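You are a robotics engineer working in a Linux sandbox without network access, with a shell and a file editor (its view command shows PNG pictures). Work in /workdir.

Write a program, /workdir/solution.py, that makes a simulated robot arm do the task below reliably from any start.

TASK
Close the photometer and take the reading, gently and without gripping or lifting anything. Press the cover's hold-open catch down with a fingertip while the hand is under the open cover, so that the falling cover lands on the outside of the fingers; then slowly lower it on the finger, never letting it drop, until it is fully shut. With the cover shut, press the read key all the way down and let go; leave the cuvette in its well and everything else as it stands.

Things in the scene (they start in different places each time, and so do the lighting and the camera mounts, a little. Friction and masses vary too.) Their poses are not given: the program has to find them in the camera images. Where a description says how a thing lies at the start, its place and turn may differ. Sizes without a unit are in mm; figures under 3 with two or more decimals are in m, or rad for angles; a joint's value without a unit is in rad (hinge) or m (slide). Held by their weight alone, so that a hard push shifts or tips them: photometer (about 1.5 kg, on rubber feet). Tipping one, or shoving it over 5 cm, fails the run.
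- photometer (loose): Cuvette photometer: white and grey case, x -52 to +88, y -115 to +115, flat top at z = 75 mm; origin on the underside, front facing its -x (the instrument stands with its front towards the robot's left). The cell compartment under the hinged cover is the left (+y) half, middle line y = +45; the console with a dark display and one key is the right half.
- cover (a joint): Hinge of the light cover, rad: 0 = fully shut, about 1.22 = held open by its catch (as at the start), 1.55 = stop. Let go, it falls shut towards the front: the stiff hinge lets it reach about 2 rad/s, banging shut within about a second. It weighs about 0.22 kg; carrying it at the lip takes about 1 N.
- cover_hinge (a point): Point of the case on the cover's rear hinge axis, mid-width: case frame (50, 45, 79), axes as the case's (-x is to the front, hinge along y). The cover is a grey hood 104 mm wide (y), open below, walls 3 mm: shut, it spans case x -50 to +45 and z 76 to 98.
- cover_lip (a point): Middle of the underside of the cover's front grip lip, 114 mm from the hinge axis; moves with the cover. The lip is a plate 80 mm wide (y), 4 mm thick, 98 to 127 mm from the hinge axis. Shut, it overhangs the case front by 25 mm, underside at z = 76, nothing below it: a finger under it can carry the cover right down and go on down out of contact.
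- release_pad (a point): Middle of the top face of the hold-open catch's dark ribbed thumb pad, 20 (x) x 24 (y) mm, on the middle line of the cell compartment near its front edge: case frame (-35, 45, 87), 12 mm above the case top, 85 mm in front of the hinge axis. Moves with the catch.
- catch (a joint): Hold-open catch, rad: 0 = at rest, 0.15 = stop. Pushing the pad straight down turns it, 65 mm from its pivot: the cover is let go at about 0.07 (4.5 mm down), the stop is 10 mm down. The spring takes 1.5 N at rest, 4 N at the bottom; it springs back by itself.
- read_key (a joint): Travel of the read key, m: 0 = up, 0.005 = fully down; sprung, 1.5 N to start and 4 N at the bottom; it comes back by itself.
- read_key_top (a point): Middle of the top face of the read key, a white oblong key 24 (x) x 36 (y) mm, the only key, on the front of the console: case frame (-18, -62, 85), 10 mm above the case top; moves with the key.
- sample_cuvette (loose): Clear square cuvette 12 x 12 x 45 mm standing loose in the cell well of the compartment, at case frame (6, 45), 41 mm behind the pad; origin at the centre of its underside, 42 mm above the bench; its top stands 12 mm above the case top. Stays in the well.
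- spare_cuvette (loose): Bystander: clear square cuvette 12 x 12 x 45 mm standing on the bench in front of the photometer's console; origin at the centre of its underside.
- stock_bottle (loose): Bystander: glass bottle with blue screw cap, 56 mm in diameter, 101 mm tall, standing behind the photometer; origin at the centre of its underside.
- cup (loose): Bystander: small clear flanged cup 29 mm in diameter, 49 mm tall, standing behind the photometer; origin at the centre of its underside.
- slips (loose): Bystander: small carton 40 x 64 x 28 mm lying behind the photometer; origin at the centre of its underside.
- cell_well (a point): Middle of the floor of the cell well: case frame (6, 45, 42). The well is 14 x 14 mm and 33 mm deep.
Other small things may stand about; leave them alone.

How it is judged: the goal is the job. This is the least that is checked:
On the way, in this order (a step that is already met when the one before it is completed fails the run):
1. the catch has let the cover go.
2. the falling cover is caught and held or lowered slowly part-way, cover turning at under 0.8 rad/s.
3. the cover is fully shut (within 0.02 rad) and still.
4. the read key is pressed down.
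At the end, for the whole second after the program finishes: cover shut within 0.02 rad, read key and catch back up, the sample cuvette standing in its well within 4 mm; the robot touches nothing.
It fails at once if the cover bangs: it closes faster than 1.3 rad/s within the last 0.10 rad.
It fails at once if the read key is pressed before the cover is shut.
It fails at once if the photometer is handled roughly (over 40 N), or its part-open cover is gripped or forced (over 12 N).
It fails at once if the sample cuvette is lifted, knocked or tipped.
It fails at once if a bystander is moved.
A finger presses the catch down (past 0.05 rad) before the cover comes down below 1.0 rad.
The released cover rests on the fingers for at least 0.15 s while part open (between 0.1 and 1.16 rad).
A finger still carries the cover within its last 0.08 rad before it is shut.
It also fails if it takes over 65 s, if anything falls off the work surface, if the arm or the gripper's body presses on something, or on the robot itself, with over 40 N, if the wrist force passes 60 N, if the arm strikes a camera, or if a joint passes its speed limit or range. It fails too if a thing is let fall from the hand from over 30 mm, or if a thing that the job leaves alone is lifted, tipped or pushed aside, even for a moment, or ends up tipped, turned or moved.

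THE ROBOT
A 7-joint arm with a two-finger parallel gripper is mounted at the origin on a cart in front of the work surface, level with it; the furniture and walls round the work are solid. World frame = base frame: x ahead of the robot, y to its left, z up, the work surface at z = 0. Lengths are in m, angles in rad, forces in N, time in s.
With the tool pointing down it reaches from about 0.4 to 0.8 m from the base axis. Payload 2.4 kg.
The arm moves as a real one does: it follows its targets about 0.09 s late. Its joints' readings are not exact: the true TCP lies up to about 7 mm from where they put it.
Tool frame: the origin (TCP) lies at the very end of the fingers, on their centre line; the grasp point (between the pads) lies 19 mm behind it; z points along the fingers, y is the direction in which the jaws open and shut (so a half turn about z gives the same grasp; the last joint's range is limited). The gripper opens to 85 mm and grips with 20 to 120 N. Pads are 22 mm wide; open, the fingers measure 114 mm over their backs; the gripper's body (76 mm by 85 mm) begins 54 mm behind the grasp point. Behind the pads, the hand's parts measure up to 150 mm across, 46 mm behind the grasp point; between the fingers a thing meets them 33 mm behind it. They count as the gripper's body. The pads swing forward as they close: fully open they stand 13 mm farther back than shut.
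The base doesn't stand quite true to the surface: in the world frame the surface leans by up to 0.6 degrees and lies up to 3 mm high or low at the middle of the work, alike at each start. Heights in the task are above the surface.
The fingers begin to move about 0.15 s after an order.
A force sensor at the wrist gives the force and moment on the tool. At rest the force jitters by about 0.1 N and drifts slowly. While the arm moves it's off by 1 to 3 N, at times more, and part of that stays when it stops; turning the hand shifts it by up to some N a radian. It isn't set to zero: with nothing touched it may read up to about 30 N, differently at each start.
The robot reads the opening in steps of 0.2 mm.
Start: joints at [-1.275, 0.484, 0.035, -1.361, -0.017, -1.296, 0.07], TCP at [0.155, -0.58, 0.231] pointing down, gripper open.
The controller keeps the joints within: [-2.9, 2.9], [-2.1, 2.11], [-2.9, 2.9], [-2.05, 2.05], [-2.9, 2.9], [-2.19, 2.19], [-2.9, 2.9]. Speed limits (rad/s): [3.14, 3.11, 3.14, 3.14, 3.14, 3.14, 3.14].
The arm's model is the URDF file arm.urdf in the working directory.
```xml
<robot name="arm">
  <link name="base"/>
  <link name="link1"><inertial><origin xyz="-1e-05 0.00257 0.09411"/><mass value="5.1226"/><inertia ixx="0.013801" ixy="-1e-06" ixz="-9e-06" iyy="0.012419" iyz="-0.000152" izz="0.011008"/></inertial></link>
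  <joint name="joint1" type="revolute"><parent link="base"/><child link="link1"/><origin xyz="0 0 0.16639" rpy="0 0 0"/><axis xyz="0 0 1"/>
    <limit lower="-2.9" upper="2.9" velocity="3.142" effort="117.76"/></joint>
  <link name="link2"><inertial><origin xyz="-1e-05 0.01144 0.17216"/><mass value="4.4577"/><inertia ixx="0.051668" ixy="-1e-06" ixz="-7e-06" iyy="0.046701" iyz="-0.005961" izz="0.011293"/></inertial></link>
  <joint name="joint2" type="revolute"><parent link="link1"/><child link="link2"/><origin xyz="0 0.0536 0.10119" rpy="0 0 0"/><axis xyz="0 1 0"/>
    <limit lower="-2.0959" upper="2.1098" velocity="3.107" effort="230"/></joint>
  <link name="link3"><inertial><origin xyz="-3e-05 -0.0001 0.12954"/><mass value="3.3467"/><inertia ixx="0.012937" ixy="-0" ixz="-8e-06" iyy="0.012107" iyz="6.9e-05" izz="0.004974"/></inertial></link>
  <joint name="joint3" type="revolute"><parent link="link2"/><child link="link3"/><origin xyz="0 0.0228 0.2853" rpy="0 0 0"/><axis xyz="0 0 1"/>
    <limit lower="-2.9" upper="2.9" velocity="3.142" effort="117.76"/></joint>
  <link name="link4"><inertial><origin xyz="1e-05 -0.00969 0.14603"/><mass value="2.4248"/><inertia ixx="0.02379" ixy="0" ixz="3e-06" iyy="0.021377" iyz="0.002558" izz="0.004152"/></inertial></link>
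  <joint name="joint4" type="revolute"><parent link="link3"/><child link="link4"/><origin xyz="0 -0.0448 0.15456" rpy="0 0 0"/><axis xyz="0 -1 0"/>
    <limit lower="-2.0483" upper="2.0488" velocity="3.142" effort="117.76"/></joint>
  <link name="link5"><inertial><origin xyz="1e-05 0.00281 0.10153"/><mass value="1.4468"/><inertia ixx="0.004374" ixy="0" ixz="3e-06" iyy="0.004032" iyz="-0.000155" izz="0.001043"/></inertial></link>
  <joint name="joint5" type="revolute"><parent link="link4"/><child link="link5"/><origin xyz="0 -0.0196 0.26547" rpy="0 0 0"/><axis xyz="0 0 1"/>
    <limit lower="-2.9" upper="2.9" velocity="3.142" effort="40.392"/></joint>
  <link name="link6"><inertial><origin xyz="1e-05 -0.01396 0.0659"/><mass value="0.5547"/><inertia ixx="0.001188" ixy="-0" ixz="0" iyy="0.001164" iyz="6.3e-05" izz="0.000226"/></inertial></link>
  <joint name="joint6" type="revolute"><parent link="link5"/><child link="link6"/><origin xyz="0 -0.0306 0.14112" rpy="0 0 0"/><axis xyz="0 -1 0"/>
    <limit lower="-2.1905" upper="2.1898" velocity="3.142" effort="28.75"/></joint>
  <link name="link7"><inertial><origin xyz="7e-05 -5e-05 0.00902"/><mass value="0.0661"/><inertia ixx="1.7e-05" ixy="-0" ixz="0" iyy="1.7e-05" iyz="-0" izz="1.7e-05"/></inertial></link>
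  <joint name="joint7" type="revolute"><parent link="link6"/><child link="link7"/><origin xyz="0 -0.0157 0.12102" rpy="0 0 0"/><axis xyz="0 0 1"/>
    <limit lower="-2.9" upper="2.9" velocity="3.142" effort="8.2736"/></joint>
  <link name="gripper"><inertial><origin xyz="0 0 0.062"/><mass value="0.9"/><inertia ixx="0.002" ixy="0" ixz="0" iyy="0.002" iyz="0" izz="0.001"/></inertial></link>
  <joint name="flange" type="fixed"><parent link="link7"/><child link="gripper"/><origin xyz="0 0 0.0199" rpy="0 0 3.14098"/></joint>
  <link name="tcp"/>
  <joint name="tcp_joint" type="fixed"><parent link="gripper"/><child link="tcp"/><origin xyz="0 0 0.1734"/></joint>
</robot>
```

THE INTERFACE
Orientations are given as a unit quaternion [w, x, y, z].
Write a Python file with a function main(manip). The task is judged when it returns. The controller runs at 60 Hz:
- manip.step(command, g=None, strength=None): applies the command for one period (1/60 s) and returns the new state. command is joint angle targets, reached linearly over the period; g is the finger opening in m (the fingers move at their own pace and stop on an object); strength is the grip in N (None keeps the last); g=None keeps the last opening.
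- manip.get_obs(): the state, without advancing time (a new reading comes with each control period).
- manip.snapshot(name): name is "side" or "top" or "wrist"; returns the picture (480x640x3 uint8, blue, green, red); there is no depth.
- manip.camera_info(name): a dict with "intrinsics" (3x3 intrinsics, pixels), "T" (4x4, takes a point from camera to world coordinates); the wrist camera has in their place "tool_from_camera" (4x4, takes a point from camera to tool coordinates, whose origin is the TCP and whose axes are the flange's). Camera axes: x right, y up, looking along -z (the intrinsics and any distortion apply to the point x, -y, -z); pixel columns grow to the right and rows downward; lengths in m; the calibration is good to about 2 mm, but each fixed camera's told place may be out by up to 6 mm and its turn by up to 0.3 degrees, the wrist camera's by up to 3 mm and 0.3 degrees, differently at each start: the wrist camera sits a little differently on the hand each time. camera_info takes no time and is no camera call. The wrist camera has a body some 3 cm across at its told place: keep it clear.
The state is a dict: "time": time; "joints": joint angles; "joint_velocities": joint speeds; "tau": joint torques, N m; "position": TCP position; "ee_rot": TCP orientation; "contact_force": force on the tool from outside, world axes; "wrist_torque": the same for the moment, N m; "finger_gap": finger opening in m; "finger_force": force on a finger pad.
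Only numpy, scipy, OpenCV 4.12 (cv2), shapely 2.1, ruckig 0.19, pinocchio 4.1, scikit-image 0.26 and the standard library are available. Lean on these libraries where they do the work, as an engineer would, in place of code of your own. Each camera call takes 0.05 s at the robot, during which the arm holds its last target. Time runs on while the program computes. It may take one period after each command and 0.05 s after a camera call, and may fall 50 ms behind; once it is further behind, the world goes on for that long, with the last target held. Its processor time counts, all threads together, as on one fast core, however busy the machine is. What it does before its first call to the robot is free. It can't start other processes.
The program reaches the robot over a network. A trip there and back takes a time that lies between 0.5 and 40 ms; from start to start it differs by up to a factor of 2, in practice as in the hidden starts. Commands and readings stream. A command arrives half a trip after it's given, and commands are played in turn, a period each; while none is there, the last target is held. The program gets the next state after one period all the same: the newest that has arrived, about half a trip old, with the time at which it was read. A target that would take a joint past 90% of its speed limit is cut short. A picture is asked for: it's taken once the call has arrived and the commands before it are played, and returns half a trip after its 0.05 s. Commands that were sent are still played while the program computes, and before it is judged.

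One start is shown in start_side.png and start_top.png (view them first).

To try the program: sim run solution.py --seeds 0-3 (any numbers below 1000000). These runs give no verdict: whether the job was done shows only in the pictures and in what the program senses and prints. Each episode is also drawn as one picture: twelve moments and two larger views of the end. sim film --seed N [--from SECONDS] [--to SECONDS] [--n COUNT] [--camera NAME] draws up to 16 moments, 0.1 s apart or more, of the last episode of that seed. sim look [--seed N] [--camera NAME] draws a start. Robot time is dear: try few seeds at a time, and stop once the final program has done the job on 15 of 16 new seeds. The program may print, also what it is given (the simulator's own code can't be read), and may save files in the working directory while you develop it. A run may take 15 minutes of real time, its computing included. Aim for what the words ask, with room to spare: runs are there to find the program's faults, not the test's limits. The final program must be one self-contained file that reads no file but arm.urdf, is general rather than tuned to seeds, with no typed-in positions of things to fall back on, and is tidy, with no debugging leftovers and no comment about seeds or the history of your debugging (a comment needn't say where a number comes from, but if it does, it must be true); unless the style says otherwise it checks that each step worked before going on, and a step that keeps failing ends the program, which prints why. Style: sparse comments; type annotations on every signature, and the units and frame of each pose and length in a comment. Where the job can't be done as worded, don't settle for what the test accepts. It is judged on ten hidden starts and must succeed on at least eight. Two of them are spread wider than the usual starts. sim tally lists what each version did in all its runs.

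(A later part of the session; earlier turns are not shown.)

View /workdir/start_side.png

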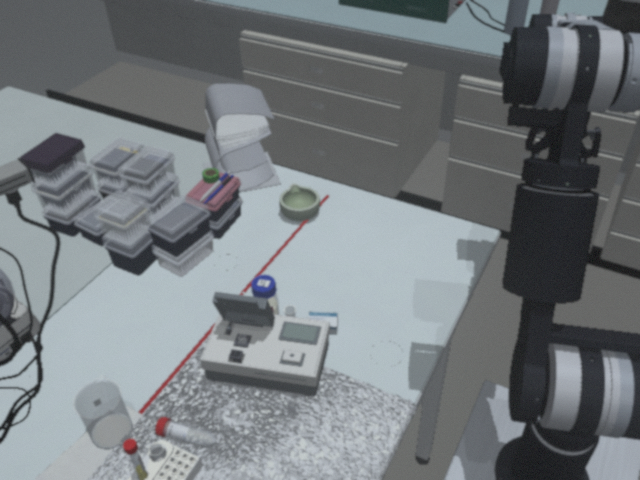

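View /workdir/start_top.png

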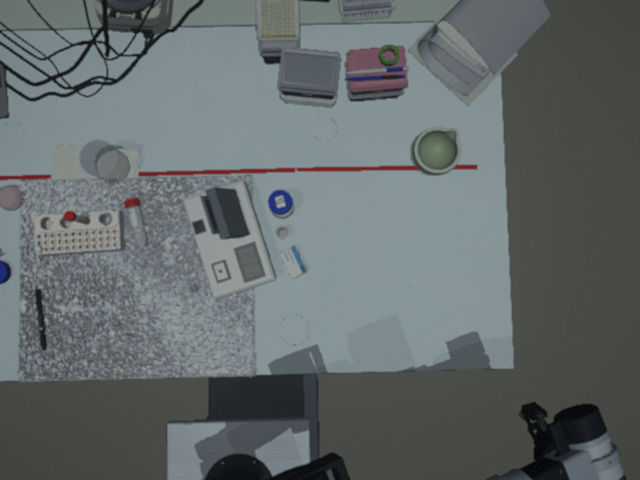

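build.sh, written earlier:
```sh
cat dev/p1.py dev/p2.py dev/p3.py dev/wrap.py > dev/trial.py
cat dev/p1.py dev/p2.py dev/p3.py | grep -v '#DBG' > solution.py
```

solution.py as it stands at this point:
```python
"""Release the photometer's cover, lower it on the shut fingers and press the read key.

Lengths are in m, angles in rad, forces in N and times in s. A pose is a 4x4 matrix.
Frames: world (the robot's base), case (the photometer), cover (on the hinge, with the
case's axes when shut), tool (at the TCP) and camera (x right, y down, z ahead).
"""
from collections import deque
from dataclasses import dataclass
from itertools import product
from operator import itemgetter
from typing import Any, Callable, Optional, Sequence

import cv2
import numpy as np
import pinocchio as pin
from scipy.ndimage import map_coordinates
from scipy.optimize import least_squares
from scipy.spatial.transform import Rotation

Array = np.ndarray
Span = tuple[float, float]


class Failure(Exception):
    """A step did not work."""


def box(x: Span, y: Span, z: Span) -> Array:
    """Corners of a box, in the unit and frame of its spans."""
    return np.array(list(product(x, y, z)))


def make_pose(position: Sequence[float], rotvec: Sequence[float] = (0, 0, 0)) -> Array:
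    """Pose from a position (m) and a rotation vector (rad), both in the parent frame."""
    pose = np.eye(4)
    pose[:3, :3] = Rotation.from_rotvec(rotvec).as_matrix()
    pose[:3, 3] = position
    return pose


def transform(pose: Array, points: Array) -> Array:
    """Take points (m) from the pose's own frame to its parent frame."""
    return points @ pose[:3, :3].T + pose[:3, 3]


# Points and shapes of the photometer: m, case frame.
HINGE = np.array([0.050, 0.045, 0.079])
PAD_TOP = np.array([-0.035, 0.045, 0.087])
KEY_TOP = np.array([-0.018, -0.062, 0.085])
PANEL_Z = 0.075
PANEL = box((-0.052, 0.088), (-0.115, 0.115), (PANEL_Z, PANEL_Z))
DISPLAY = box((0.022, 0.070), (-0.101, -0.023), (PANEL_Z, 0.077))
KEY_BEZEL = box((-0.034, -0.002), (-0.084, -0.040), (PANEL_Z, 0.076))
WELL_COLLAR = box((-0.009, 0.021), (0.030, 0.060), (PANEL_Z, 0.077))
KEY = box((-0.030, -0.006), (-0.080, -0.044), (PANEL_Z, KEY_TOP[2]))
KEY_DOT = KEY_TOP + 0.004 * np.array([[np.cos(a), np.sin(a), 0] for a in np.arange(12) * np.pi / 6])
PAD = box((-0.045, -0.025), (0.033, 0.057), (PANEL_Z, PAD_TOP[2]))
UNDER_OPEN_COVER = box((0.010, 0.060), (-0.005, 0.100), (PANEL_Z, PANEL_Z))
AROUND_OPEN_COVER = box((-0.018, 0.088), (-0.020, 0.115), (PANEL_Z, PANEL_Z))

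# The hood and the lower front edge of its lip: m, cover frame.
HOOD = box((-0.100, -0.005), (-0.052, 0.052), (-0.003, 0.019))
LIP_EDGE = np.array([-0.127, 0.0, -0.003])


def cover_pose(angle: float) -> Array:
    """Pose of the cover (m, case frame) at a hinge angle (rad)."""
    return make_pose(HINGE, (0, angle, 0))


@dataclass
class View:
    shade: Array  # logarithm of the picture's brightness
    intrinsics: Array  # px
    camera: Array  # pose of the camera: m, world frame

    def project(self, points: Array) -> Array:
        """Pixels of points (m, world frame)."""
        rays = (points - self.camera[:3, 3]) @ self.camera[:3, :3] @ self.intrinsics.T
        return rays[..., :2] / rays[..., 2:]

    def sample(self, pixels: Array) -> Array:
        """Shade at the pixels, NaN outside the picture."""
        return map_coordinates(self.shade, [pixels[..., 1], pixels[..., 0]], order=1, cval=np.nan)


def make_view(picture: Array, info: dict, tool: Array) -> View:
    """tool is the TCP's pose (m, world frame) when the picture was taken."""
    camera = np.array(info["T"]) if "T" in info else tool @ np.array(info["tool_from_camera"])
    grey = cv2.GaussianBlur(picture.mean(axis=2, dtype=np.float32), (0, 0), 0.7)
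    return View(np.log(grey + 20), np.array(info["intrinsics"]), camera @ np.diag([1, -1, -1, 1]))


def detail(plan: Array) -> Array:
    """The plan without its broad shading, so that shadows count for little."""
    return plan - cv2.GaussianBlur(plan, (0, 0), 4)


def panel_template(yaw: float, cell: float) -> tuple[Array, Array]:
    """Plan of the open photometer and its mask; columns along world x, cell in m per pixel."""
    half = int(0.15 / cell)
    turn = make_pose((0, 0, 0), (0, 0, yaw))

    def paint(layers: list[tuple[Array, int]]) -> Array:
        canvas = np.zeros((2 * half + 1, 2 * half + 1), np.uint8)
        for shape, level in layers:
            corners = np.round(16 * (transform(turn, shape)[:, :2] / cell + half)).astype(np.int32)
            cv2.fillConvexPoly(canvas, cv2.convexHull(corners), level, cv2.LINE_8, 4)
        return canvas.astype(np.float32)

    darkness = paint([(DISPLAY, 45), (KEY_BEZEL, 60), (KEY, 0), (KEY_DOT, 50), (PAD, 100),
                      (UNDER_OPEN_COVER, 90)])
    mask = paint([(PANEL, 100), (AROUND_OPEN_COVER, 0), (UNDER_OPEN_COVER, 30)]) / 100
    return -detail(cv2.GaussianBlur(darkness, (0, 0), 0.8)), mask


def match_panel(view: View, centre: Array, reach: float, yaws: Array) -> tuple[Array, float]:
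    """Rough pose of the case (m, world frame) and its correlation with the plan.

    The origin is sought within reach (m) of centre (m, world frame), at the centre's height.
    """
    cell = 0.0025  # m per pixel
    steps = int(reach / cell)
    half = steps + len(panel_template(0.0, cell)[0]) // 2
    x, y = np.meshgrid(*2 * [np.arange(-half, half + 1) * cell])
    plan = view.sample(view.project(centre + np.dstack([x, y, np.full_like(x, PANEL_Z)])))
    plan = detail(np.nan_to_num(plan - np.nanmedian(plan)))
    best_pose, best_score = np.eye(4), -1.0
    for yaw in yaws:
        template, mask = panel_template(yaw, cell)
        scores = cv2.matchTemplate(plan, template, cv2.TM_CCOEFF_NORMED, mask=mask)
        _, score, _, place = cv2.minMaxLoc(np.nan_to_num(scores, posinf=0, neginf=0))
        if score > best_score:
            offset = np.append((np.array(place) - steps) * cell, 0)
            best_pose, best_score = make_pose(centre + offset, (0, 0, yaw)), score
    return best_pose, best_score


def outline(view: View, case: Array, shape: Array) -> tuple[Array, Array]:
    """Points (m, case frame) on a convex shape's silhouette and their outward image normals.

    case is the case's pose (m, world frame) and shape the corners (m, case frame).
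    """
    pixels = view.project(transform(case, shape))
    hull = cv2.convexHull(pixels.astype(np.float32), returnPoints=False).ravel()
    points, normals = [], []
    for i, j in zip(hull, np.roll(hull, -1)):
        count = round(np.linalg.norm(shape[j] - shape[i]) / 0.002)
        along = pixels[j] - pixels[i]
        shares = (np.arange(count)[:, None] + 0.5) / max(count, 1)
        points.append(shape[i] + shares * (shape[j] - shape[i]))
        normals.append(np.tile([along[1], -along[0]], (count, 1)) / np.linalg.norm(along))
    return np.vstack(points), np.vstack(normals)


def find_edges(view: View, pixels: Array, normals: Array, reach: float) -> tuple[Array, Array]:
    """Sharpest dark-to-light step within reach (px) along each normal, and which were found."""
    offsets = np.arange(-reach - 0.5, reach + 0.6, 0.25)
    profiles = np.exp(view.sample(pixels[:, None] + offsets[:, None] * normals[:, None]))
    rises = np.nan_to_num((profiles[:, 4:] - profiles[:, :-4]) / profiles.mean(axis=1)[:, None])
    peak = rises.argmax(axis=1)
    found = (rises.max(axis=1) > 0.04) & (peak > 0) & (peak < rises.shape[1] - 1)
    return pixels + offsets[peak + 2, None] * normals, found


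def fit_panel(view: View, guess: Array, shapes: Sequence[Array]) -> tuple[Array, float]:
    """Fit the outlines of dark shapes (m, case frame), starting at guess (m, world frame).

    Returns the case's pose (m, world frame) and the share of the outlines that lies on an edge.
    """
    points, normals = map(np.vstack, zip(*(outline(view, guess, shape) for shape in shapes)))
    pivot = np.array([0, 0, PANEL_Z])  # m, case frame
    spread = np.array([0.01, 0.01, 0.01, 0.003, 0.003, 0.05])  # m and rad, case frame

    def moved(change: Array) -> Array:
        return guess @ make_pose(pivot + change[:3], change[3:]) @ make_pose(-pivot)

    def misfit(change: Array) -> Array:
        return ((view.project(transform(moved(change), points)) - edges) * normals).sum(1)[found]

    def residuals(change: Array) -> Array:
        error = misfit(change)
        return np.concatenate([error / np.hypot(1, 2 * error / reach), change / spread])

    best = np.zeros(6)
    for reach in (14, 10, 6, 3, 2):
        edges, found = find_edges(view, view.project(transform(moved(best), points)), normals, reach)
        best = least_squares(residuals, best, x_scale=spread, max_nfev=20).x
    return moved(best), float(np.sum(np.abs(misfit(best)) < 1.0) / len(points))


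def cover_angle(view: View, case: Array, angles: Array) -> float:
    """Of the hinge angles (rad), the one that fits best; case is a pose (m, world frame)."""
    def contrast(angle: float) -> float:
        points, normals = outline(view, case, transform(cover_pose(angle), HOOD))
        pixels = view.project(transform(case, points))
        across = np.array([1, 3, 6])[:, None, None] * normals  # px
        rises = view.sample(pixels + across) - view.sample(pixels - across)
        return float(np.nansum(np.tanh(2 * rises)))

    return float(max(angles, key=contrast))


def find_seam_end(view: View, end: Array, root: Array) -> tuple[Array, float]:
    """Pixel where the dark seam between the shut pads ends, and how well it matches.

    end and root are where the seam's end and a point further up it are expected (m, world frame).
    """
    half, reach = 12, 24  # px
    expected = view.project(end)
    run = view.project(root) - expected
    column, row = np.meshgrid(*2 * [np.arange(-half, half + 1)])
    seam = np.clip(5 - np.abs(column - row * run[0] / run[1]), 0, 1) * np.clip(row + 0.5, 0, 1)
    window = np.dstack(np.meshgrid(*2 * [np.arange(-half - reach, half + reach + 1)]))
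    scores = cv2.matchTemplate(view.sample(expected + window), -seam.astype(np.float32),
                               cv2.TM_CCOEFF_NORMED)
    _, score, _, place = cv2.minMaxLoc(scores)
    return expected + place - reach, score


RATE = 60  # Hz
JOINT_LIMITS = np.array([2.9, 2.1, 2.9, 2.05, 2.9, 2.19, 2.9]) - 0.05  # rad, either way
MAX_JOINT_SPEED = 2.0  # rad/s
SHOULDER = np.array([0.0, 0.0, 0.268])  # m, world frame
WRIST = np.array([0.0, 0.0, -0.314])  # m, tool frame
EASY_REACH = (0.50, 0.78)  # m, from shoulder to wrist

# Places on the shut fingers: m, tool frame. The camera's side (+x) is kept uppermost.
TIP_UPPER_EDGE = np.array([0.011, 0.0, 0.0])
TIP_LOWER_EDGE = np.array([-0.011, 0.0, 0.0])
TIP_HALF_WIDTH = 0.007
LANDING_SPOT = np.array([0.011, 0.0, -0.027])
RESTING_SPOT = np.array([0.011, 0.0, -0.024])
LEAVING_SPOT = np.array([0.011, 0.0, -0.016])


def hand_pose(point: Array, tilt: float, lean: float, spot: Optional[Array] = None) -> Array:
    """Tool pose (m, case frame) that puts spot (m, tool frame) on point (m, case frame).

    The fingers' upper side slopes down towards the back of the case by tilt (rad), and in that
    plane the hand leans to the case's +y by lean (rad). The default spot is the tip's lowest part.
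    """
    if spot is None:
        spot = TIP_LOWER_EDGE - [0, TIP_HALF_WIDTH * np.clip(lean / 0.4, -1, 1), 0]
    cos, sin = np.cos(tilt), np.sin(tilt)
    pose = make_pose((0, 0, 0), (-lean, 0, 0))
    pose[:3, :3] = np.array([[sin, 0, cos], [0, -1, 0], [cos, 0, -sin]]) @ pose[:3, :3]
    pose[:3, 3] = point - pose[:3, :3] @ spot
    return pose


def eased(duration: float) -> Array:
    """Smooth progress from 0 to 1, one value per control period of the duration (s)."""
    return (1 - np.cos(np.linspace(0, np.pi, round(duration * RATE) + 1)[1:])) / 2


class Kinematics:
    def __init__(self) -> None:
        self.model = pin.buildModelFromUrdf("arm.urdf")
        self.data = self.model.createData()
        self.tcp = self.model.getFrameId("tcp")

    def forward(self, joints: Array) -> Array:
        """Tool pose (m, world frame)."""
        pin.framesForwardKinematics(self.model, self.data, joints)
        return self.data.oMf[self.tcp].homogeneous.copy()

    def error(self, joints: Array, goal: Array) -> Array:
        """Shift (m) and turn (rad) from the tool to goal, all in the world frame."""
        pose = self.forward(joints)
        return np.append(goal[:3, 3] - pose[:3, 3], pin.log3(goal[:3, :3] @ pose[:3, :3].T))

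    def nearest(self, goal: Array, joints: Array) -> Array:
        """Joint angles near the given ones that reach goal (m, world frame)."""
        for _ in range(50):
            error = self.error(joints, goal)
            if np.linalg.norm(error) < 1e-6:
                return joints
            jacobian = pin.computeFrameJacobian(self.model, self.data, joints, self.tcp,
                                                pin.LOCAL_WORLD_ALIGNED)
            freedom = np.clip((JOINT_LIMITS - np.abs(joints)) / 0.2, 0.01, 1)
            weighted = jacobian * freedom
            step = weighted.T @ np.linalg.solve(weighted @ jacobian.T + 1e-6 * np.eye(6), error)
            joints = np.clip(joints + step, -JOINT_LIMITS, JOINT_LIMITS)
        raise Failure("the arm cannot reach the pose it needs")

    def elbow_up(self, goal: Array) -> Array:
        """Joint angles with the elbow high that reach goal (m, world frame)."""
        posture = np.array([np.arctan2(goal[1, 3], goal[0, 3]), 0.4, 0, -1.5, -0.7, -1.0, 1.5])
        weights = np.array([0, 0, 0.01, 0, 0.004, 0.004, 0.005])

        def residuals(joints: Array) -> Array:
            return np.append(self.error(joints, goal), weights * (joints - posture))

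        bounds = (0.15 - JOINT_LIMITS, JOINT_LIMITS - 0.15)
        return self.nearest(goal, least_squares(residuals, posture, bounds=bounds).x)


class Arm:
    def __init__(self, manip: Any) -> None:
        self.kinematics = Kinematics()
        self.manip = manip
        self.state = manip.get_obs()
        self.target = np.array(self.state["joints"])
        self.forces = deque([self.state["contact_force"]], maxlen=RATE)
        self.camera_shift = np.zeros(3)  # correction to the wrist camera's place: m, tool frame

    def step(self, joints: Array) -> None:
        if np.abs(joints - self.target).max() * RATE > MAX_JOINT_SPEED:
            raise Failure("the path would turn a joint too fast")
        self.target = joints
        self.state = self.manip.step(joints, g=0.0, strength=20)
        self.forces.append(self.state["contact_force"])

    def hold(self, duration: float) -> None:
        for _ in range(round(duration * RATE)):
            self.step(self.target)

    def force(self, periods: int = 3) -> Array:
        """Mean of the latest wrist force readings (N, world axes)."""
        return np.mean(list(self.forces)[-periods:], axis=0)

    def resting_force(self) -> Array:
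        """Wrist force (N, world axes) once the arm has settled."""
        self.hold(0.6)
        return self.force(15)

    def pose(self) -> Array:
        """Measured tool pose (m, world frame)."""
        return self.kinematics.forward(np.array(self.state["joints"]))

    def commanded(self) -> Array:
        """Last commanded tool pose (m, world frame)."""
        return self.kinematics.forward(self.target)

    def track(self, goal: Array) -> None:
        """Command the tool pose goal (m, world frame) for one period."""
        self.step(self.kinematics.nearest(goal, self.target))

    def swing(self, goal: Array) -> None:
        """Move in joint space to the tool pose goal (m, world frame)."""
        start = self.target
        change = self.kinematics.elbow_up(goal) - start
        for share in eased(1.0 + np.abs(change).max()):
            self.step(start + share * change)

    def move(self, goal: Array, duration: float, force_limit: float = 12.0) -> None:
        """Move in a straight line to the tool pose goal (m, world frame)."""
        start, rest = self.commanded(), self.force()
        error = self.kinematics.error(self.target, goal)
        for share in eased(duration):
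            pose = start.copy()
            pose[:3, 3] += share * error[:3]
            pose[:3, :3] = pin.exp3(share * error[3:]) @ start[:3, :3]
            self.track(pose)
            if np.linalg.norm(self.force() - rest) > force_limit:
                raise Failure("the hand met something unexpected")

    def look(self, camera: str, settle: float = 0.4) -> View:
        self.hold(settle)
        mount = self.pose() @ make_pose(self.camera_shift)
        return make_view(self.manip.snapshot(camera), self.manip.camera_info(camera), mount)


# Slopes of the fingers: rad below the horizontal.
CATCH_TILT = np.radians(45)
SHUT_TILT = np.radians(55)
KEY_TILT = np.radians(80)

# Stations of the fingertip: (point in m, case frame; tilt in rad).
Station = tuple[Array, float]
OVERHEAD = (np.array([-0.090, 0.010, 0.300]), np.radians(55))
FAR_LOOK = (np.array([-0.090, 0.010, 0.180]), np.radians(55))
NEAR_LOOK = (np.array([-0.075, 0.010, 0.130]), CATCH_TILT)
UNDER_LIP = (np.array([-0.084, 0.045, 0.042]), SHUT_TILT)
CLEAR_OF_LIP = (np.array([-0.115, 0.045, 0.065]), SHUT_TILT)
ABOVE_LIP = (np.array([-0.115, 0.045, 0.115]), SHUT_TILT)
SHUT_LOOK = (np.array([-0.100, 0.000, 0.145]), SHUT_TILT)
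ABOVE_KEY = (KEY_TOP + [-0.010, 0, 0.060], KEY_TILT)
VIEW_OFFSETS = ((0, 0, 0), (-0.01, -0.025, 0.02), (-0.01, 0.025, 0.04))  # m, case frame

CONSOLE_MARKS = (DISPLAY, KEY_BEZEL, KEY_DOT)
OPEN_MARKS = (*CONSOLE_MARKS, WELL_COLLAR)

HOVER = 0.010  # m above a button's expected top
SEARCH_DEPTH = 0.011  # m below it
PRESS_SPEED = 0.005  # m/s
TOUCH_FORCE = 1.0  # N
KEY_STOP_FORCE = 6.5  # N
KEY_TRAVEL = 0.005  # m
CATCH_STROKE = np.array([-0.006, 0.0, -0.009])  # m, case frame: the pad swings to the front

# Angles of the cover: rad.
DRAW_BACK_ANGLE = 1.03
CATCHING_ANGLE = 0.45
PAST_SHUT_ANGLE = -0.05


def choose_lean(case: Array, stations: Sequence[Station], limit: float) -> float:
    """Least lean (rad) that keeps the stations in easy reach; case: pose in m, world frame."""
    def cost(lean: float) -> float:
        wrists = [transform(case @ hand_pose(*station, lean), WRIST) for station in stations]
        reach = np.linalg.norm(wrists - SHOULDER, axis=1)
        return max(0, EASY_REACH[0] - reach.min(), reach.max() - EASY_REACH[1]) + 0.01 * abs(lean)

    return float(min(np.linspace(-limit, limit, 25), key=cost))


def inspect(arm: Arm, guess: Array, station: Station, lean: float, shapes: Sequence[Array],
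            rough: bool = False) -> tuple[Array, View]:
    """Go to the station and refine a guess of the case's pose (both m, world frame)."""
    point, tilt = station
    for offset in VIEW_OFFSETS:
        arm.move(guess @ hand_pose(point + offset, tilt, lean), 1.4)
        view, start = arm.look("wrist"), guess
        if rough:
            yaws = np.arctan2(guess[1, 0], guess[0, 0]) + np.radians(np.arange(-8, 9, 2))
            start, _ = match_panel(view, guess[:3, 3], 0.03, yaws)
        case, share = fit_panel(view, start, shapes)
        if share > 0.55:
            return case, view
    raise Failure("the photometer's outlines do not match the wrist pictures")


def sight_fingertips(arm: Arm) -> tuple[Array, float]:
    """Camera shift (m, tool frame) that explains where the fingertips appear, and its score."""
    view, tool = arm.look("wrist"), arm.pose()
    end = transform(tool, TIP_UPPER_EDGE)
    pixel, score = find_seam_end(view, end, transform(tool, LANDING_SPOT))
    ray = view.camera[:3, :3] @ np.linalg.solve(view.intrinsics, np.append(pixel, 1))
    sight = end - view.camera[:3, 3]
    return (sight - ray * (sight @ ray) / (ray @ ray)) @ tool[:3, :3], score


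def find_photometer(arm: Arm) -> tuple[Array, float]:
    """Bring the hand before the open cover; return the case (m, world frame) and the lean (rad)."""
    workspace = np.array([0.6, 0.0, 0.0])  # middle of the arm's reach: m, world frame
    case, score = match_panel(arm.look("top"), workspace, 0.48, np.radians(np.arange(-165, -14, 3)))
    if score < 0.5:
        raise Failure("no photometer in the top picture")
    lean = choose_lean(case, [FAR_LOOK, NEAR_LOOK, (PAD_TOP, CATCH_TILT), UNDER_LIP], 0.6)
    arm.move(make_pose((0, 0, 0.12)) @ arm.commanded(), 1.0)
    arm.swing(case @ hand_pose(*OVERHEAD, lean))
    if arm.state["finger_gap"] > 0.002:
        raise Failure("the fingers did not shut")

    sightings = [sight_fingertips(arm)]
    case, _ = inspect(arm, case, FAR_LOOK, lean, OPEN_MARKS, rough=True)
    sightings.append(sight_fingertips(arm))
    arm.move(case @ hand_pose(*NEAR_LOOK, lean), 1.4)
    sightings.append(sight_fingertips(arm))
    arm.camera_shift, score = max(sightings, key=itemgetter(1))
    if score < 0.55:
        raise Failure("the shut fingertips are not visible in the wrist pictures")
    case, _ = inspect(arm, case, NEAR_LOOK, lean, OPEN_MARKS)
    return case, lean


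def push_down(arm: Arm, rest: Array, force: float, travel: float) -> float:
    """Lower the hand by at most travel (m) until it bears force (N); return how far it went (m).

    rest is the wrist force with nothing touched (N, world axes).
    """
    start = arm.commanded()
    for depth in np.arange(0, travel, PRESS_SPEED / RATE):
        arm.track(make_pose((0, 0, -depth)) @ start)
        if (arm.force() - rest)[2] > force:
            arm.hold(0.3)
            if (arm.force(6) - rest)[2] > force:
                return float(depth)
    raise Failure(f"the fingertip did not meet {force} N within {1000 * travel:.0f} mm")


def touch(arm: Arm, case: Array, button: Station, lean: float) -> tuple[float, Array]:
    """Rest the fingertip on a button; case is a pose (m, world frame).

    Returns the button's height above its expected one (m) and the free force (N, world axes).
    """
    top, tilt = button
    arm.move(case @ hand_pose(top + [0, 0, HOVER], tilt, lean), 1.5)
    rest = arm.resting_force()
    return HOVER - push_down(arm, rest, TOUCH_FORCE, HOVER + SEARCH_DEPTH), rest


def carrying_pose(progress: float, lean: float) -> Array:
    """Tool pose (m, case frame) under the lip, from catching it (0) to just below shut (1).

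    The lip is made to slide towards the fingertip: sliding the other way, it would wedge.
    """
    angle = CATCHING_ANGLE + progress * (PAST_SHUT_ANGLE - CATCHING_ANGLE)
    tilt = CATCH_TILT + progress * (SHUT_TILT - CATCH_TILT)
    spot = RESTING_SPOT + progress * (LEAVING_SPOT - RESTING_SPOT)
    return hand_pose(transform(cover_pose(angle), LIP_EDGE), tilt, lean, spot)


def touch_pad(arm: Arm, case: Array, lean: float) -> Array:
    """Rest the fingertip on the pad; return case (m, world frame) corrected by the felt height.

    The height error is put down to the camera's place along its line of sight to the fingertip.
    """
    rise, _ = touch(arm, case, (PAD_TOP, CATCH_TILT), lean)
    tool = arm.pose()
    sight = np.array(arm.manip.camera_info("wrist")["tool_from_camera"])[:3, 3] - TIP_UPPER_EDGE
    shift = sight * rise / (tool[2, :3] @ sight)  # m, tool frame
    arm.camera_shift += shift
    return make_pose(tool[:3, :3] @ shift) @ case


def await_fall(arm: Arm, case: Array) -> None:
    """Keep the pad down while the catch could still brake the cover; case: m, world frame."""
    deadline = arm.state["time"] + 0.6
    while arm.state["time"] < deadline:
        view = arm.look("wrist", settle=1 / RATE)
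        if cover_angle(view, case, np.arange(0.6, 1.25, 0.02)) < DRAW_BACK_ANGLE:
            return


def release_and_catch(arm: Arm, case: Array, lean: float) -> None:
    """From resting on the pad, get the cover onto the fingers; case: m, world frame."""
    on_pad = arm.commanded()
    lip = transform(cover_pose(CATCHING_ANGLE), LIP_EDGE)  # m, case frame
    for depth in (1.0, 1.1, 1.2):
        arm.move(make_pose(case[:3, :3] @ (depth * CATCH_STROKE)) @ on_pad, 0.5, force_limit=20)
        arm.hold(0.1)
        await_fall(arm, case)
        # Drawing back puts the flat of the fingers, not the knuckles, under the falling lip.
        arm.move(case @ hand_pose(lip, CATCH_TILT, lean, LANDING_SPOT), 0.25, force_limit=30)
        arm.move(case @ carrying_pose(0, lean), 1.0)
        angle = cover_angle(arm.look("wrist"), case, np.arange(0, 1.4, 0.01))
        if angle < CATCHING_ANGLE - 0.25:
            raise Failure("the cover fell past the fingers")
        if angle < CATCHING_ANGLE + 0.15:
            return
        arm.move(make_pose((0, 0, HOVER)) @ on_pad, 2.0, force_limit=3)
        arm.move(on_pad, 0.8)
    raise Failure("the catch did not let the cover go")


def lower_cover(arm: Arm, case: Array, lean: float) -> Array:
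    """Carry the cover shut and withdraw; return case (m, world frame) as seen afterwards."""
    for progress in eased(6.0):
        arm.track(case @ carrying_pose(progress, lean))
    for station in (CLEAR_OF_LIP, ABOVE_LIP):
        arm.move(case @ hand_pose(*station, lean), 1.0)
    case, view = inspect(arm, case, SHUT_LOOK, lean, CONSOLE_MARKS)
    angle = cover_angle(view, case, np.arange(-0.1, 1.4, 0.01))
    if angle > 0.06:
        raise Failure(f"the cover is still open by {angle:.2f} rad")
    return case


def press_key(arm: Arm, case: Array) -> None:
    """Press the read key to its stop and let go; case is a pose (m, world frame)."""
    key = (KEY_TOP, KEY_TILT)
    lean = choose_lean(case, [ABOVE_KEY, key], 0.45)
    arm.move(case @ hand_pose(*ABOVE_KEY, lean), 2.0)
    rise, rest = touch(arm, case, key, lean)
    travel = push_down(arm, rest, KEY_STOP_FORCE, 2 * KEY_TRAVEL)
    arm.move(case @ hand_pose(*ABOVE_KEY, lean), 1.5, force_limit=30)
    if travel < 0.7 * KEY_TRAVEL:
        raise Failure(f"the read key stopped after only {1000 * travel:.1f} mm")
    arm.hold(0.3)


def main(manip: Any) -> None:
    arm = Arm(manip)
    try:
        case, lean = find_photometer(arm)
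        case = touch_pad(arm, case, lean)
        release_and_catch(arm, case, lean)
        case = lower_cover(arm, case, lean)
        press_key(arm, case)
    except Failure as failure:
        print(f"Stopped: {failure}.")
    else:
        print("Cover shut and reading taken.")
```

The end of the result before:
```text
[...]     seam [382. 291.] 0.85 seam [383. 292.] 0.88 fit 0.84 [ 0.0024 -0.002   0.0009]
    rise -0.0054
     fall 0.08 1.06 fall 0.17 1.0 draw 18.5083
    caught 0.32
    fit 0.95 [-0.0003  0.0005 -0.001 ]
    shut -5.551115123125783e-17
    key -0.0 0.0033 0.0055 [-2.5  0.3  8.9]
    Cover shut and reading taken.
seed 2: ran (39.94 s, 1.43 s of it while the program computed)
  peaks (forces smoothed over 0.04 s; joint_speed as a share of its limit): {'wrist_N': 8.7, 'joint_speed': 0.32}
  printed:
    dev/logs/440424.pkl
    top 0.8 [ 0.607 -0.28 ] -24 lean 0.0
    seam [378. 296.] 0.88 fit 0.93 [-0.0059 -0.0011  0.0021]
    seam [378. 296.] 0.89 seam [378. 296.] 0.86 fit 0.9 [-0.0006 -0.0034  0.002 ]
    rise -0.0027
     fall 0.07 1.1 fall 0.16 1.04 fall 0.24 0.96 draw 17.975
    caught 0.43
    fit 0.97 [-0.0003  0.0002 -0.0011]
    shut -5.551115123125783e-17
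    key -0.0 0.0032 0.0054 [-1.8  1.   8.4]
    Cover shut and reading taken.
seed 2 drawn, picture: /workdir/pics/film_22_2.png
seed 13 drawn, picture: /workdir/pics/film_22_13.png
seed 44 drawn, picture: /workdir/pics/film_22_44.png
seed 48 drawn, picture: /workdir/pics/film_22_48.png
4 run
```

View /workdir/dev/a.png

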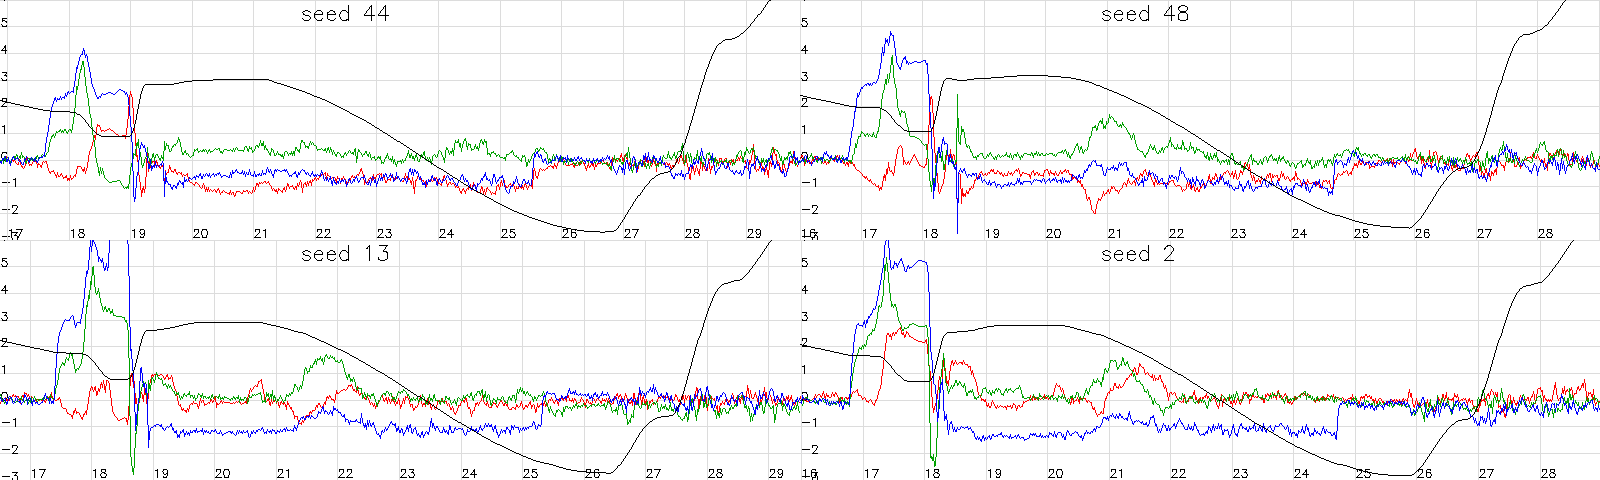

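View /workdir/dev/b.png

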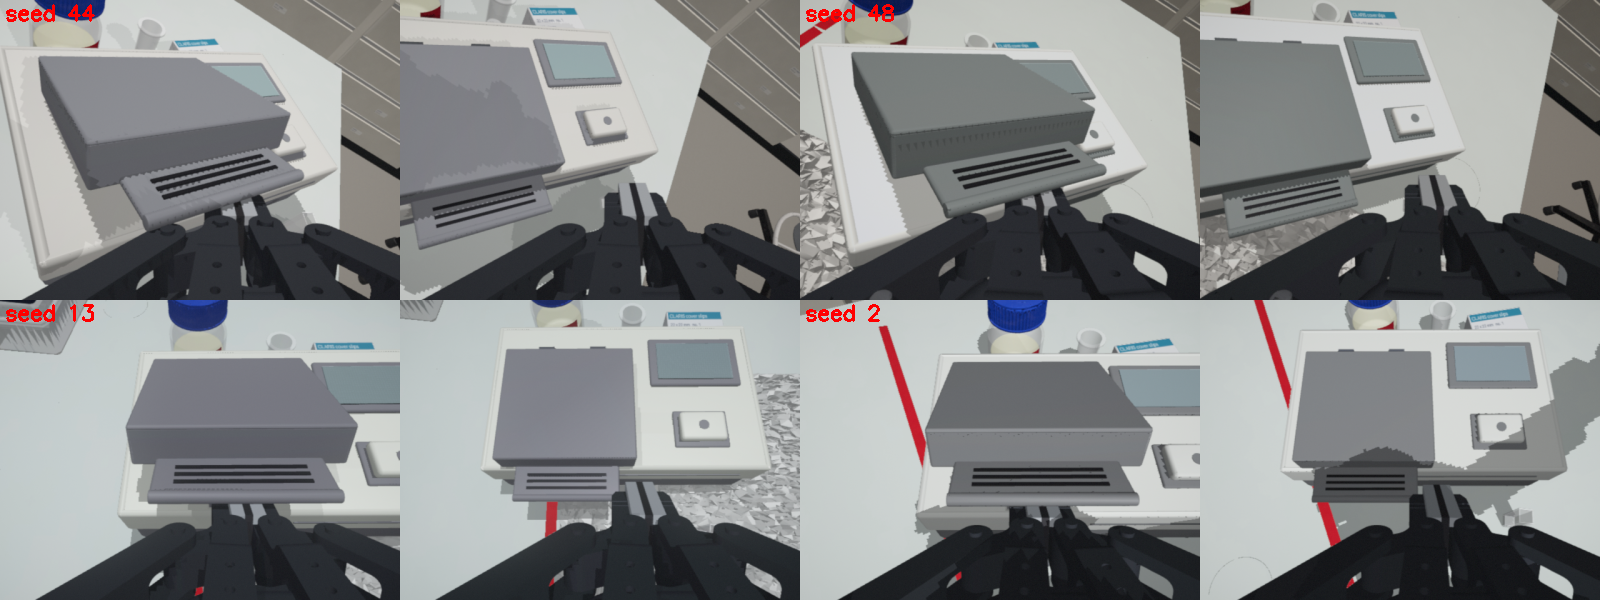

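```bash
cd /workdir; cat > dev/t3.py <<'E'
import pickle
exec(open('solution.py').read())
LIP=box((-.127,-.098),(-.04,.04),(-.003,.001))
class Rep:
    def __init__(s,f): s.log,s.pics=pickle.load(open(f,'rb'));s.i=s.j=0
    def get_obs(s): return dict(s.log[0][1],joints=s.log[0][0])
    def step(s,q,g,strength): s.i+=1;return s.log[s.i-1][1]
    def snapshot(s,n): s.j+=1;return s.pics[s.j-1][0]
    def camera_info(s,n): return s.pics[0 if n=='top' else 1][1]
old=cover_angle
def con(view,case,a,shapes,ac):
    p,n=map(np.vstack,zip(*(outline(view,case,transform(cover_pose(a),s)) for s in shapes)));px=view.project(transform(case,p));A=np.array(ac)[:,None,None]*n
    return np.nansum(np.tanh(2*(view.sample(px+A)-view.sample(px-A))))/len(ac)
def cover_angle(view,case,angles):
    r=old(view,case,angles);out=[]
    for sh,ac in [([HOOD],[1,3,6]),([HOOD,LIP],[1,3,6]),([HOOD,LIP],[2,5,10])]:
        c=np.array([con(view,case,a,sh,ac) for a in angles]);b=angles[c.argmax()];out.append('%.2f (%.0f/%.0f)'%(b,c.max(),c[abs(angles-b)>.09].max()))
    print(out);return r
for f in [456470,447123,454406,440424]:
    m=Rep(f'dev/logs/{f}.pkl');main(m)
    k=Kinematics();d=9
    for q,o in m.log[::5]:
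        T=k.forward(o['joints']);P=[k.data.oMi[i].translation.copy() for i in range(2,8)]+[T[:3,3]]
        pts=np.vstack([np.linspace(a,b,12) for a,b in zip(P,P[1:])]);e=pts-[.389,.054,.18];e[:,2]=e[:,2].clip(0);d=min(d,np.linalg.norm(e,axis=1).min())
    print('axis to funnel',round(d,3))
E
python3 dev/t3.py
```

View /workdir/pics/film_22_44.png

```text
['1.14 (53/29)', '1.14 (54/30)', '1.14 (70/47)']
['1.10 (57/30)', '1.10 (60/32)', '1.10 (75/49)']
['1.06 (59/30)', '1.06 (63/34)', '1.06 (79/53)']
['1.00 (61/37)', '1.00 (67/36)', '0.98 (95/49)']
['0.43 (103/71)', '0.42 (91/70)', '0.39 (107/83)']
['-0.01 (62/24)', '0.01 (83/44)', '0.01 (93/46)']
Cover shut and reading taken.
axis to funnel 0.057
['1.10 (54/33)', '1.10 (56/37)', '1.10 (79/52)']
['1.06 (57/39)', '1.06 (60/42)', '1.06 (84/59)']
['1.02 (54/41)', '1.02 (61/40)', '1.02 (83/58)']
['0.43 (111/91)', '0.39 (101/88)', '0.39 (119/102)']
['-0.01 (92/27)', '-0.00 (108/47)', '-0.00 (122/62)']
Cover shut and reading taken.
axis to funnel 0.069
['1.06 (68/21)', '1.08 (72/27)', '1.08 (93/45)']
['1.00 (75/38)', '1.00 (79/38)', '1.00 (99/60)']
['0.32 (83/82)', '0.43 (77/73)', '0.43 (95/80)']
['-0.00 (130/83)', '0.01 (135/66)', '0.01 (150/88)']
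Cover shut and reading taken.
axis to funnel 0.197
['1.10 (85/27)', '1.10 (99/40)', '1.10 (116/65)']
['1.04 (89/43)', '1.04 (104/46)', '1.04 (116/75)']
['0.96 (89/23)', '0.96 (111/25)', '0.96 (130/29)']
['0.43 (103/89)', '0.43 (122/70)', '0.43 (140/78)']
['-0.00 (118/74)', '0.01 (158/97)', '0.01 (176/120)']
Cover shut and reading taken.
axis to funnel 0.266
```

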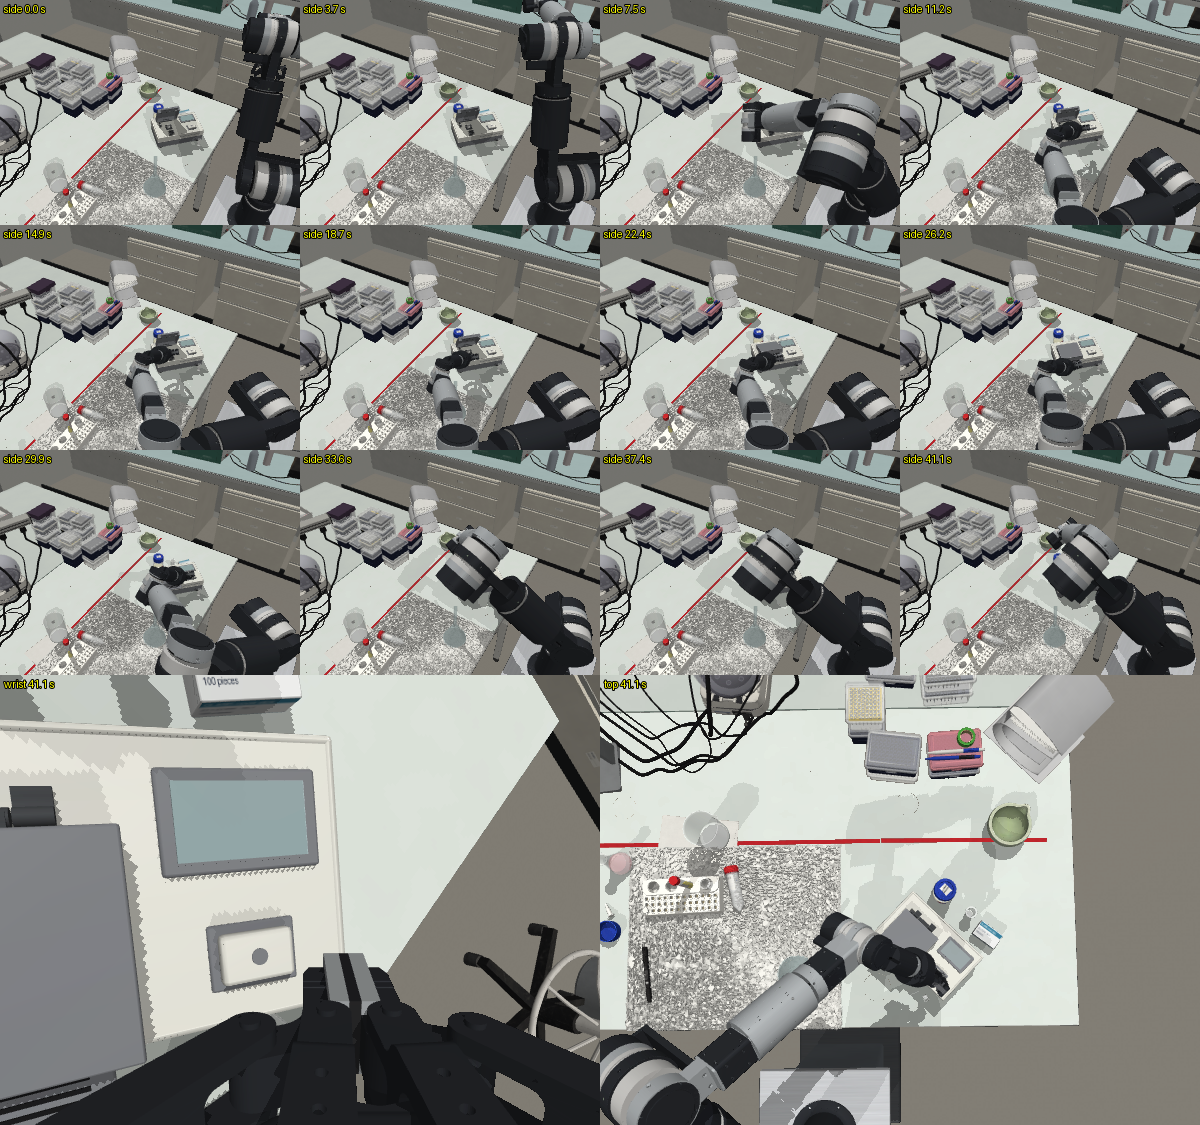

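```bash
cd /workdir; cat > dev/t4.py <<'E'
exec(open('solution.py').read())
class Fake:
    def __init__(s): s.q=np.array([-1.275, 0.484, 0.035, -1.361, -0.017, -1.296, 0.07]);s.L=[]
    def get_obs(s): return dict(joints=s.q,contact_force=np.zeros(3))
    def step(s,q,g,strength): s.q=q;s.L.append(q);return s.get_obs()
for x,y in product([.44,.48,.53,.62,.71],[-.32,-.24,-.14,.07]):
  row=[]
  for yaw in [-30,0,20,35,45,55]:
    m=Fake();arm=Arm(m);case=make_pose((x,y,0),(0,0,np.radians(yaw-90)))
    lean = choose_lean(case, [FAR_LOOK, NEAR_LOOK, (PAD_TOP, CATCH_TILT), UNDER_LIP], 0.6);l2=choose_lean(case,[ABOVE_KEY,(KEY_TOP,KEY_TILT)],.45)
    try:
        arm.move(make_pose((0,0,.12))@arm.pose(),1);arm.swing(case@hand_pose(*OVERHEAD,lean))
        for p in [FAR_LOOK,NEAR_LOOK,(PAD_TOP+CATCH_STROKE,CATCH_TILT)]: arm.move(case@hand_pose(*p,lean),1.4)
        arm.move(case@carrying_pose(0,lean),.25)
        for p in [UNDER_LIP,CLEAR_OF_LIP,ABOVE_LIP,SHUT_LOOK]: arm.move(case@hand_pose(*p,lean),1.)
        for p in [ABOVE_KEY,(KEY_TOP,KEY_TILT)]: arm.move(case@hand_pose(*p,l2),2)
    except Failure as e: row.append('   FAIL    ');continue
    k=arm.kinematics;d=9;ez=9
    for q in m.L[::8]:
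        T=k.forward(q);P=[k.data.oMi[i].translation.copy() for i in range(2,8)]+[T[:3,3]];ez=min(ez,P[2][2])
        pts=np.vstack([np.linspace(a,b,12) for a,b in zip(P,P[1:])]);e=pts-[.389,.054,.18];e[:,2]=e[:,2].clip(0);d=min(d,np.linalg.norm(e,axis=1).min())
    row.append('%3.0f/%3.0f/%.1f'%(d*1e3,ez*1e3,lean))
  print(x,y,*row,sep='\t')
E
python3 dev/t4.py | head -12; python3 - <<'E'
s=open('dev/p2.py').read()
if 'stands steeper' not in s:
    s=s.replace('''The default spot is the tip's lowest part.
    """
''','''The default spot is the tip's lowest part.
    """
    tilt = max(tilt, np.pi / 4 + 0.35 * lean)  # a leaning hand stands steeper to keep the wrist high
''').replace("bounds = (0.15 - JOINT_LIMITS, JOINT_LIMITS - 0.15)","bounds = (0.03 - JOINT_LIMITS, JOINT_LIMITS - 0.03)").replace("/ 0.2, 0.01, 1)","/ 0.05, 0.01, 1)").replace("2.19, 2.9]) - 0.05","2.19, 2.9]) - 0.04")
open('dev/p2.py','w').write(s)
s=open('dev/p1.py').read()
if '\nLIP =' not in s:
    s=s.replace("# The hood and the lower front edge of its lip:","# The hood, its lip and the lip's lower front edge:").replace("LIP_EDGE = np","LIP = box((-0.127, -0.098), (-0.040, 0.040), (-0.003, 0.001))\nLIP_EDGE = np")
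    s=s.replace("        points, normals = outline(view, case, transform(cover_pose(angle), HOOD))\n","        points, normals = outlines(view, case, transform(cover_pose(angle), np.array([HOOD, LIP])))\n").replace("[1, 3, 6]","[2, 5, 10]")
    s=s.replace("map(np.vstack, zip(*(outline(view, guess, shape) for shape in shapes)))","outlines(view, guess, shapes)")
    a=s.index("def outline(");b=s.index("def find_edges")
    s=s[:a]+'''def outlines(view: View, case: Array, shapes: Iterable[Array]) -> tuple[Array, Array]:
    """Points (m, case frame) on the convex shapes' silhouettes and their outward image normals.

    case is the case's pose (m, world frame) and each shape is its corners (m, case frame).
    """
    points, normals = [], []
    for shape in shapes:
        pixels = view.project(transform(case, shape))
        hull = cv2.convexHull(pixels.astype(np.float32), returnPoints=False).ravel()
        for i, j in zip(hull, np.roll(hull, -1)):
            count = round(np.linalg.norm(shape[j] - shape[i]) / 0.002)
            along = pixels[j] - pixels[i]
            shares = (np.arange(count)[:, None] + 0.5) / max(count, 1)
            points.append(shape[i] + shares * (shape[j] - shape[i]))
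            normals.append(np.tile([along[1], -along[0]], (count, 1)) / np.linalg.norm(along))
    return np.vstack(points), np.vstack(normals)


'''+s[b:]
    s=s.replace("Any, Callable, Optional","Any, Iterable, Optional")
open('dev/p1.py','w').write(s)
s=open('dev/p3.py').read()
import re
s=re.sub(r"        print\(' fall'.*\n","",s).replace('''        if cover_angle(view, case, np.arange(0.6, 1.25, 0.02)) < DRAW_BACK_ANGLE:''','''        angle = cover_angle(view, case, np.arange(0.7, 1.25, 0.02))
        print(' fall',round(arm.manip.get_obs()['time']-deadline+.6,2),round(angle,2),end='')  #DBG
        if angle < DRAW_BACK_ANGLE:''')
open('dev/p3.py','w').write(s)
E
sh dev/build.sh; echo; python3 dev/t4.py
```

```text
0.44	-0.32	258/573/0.0	197/613/0.1	166/600/0.5	118/564/0.6	 94/400/0.6	   FAIL    
0.44	-0.24	214/579/0.0	153/615/0.1	122/600/0.5	 77/582/0.6	 51/416/0.6	   FAIL    
0.44	-0.14	135/578/0.0	 89/616/0.1	 69/601/0.4	 42/602/0.6	 10/531/0.6	   FAIL    
0.44	0.07	 55/542/0.0	 29/591/0.0	 11/623/0.0	  2/610/0.3	  3/604/0.4	  3/595/0.6
0.48	-0.32	268/550/0.0	208/609/0.0	182/600/0.4	144/597/0.6	111/514/0.6	 92/381/0.6
0.48	-0.24	235/556/0.0	162/617/0.0	138/608/0.3	110/596/0.6	 73/542/0.6	 55/366/0.6
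0.48	-0.14	152/555/0.0	114/612/0.0	 93/609/0.3	 75/596/0.5	 50/595/0.6	 16/461/0.6
0.48	0.07	 67/514/0.0	 35/574/0.0	 25/610/0.0	 26/617/0.1	 29/608/0.3	 28/601/0.5
0.53	-0.32	277/517/0.0	225/593/0.0	195/607/0.2	172/594/0.5	142/598/0.6	113/491/0.6
0.53	-0.24	260/524/0.0	198/595/0.0	162/609/0.2	144/593/0.5	115/597/0.6	 80/514/0.6
0.53	-0.14	173/521/0.0	156/590/0.0	125/609/0.1	111/603/0.4	 99/588/0.6	 66/582/0.6
0.53	0.07	105/456/0.0	 82/549/0.0	 76/591/0.0	 79/614/0.0	 80/613/0.2	 78/603/0.4

0.44	-0.32	258/573/0.0	197/614/0.1	160/608/0.4	126/611/0.6	104/535/0.6	   FAIL    
0.44	-0.24	214/579/0.0	153/616/0.1	116/608/0.4	 82/611/0.6	 57/560/0.6	   FAIL    
0.44	-0.14	135/578/0.0	 89/617/0.1	 67/609/0.4	 44/603/0.6	 13/599/0.6	  1/458/0.6
0.44	0.07	 55/542/0.0	 29/591/0.0	 11/623/0.0	  2/610/0.3	  3/603/0.4	  3/596/0.6
0.48	-0.32	268/550/0.0	208/611/0.0	177/608/0.3	144/606/0.5	119/608/0.6	104/490/0.6
0.48	-0.24	235/556/0.0	162/617/0.0	138/608/0.3	108/605/0.5	 79/609/0.6	 60/511/0.6
0.48	-0.14	152/555/0.0	114/612/0.0	 93/609/0.3	 72/605/0.5	 52/608/0.6	 19/581/0.6
0.48	0.07	 67/514/0.0	 35/574/0.0	 25/610/0.0	 26/618/0.1	 29/607/0.3	 28/601/0.5
0.53	-0.32	277/517/0.0	225/593/0.0	195/609/0.2	164/611/0.4	144/607/0.5	122/595/0.6
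0.53	-0.24	260/524/0.0	198/595/0.0	162/610/0.2	131/610/0.4	113/606/0.5	 86/609/0.6
0.53	-0.14	173/521/0.0	156/590/0.0	123/617/0.1	108/610/0.3	 90/606/0.5	 69/609/0.6
0.53	0.07	105/471/0.0	 82/549/0.0	 76/591/0.0	 79/615/0.0	 80/613/0.2	 78/611/0.3
0.62	-0.32	246/461/-0.1	253/543/0.0	224/590/0.0	203/607/0.1	189/611/0.2	170/609/0.4
0.62	-0.24	243/450/-0.1	242/545/0.0	204/593/0.0	173/612/0.1	158/613/0.2	139/613/0.4
0.62	-0.14	237/443/-0.1	232/539/0.0	193/589/0.0	166/609/0.1	150/609/0.2	126/615/0.3
0.62	0.07	189/448/-0.3	171/489/0.0	165/549/0.0	166/585/0.0	163/606/0.0	156/615/0.1
0.71	-0.32	234/444/-0.4	256/473/0.0	251/540/0.0	234/566/0.0	221/556/0.0	226/560/0.0
0.71	-0.24	242/445/-0.4	256/475/0.0	240/544/0.0	217/575/0.0	201/575/0.0	192/563/0.0
0.71	-0.14	243/432/-0.4	258/467/0.0	247/539/0.0	219/575/0.0	194/590/0.0	170/596/0.0
0.71	0.07	274/399/-0.6	260/459/-0.2	255/489/0.0	255/539/0.0	248/566/0.0	229/586/0.0
```

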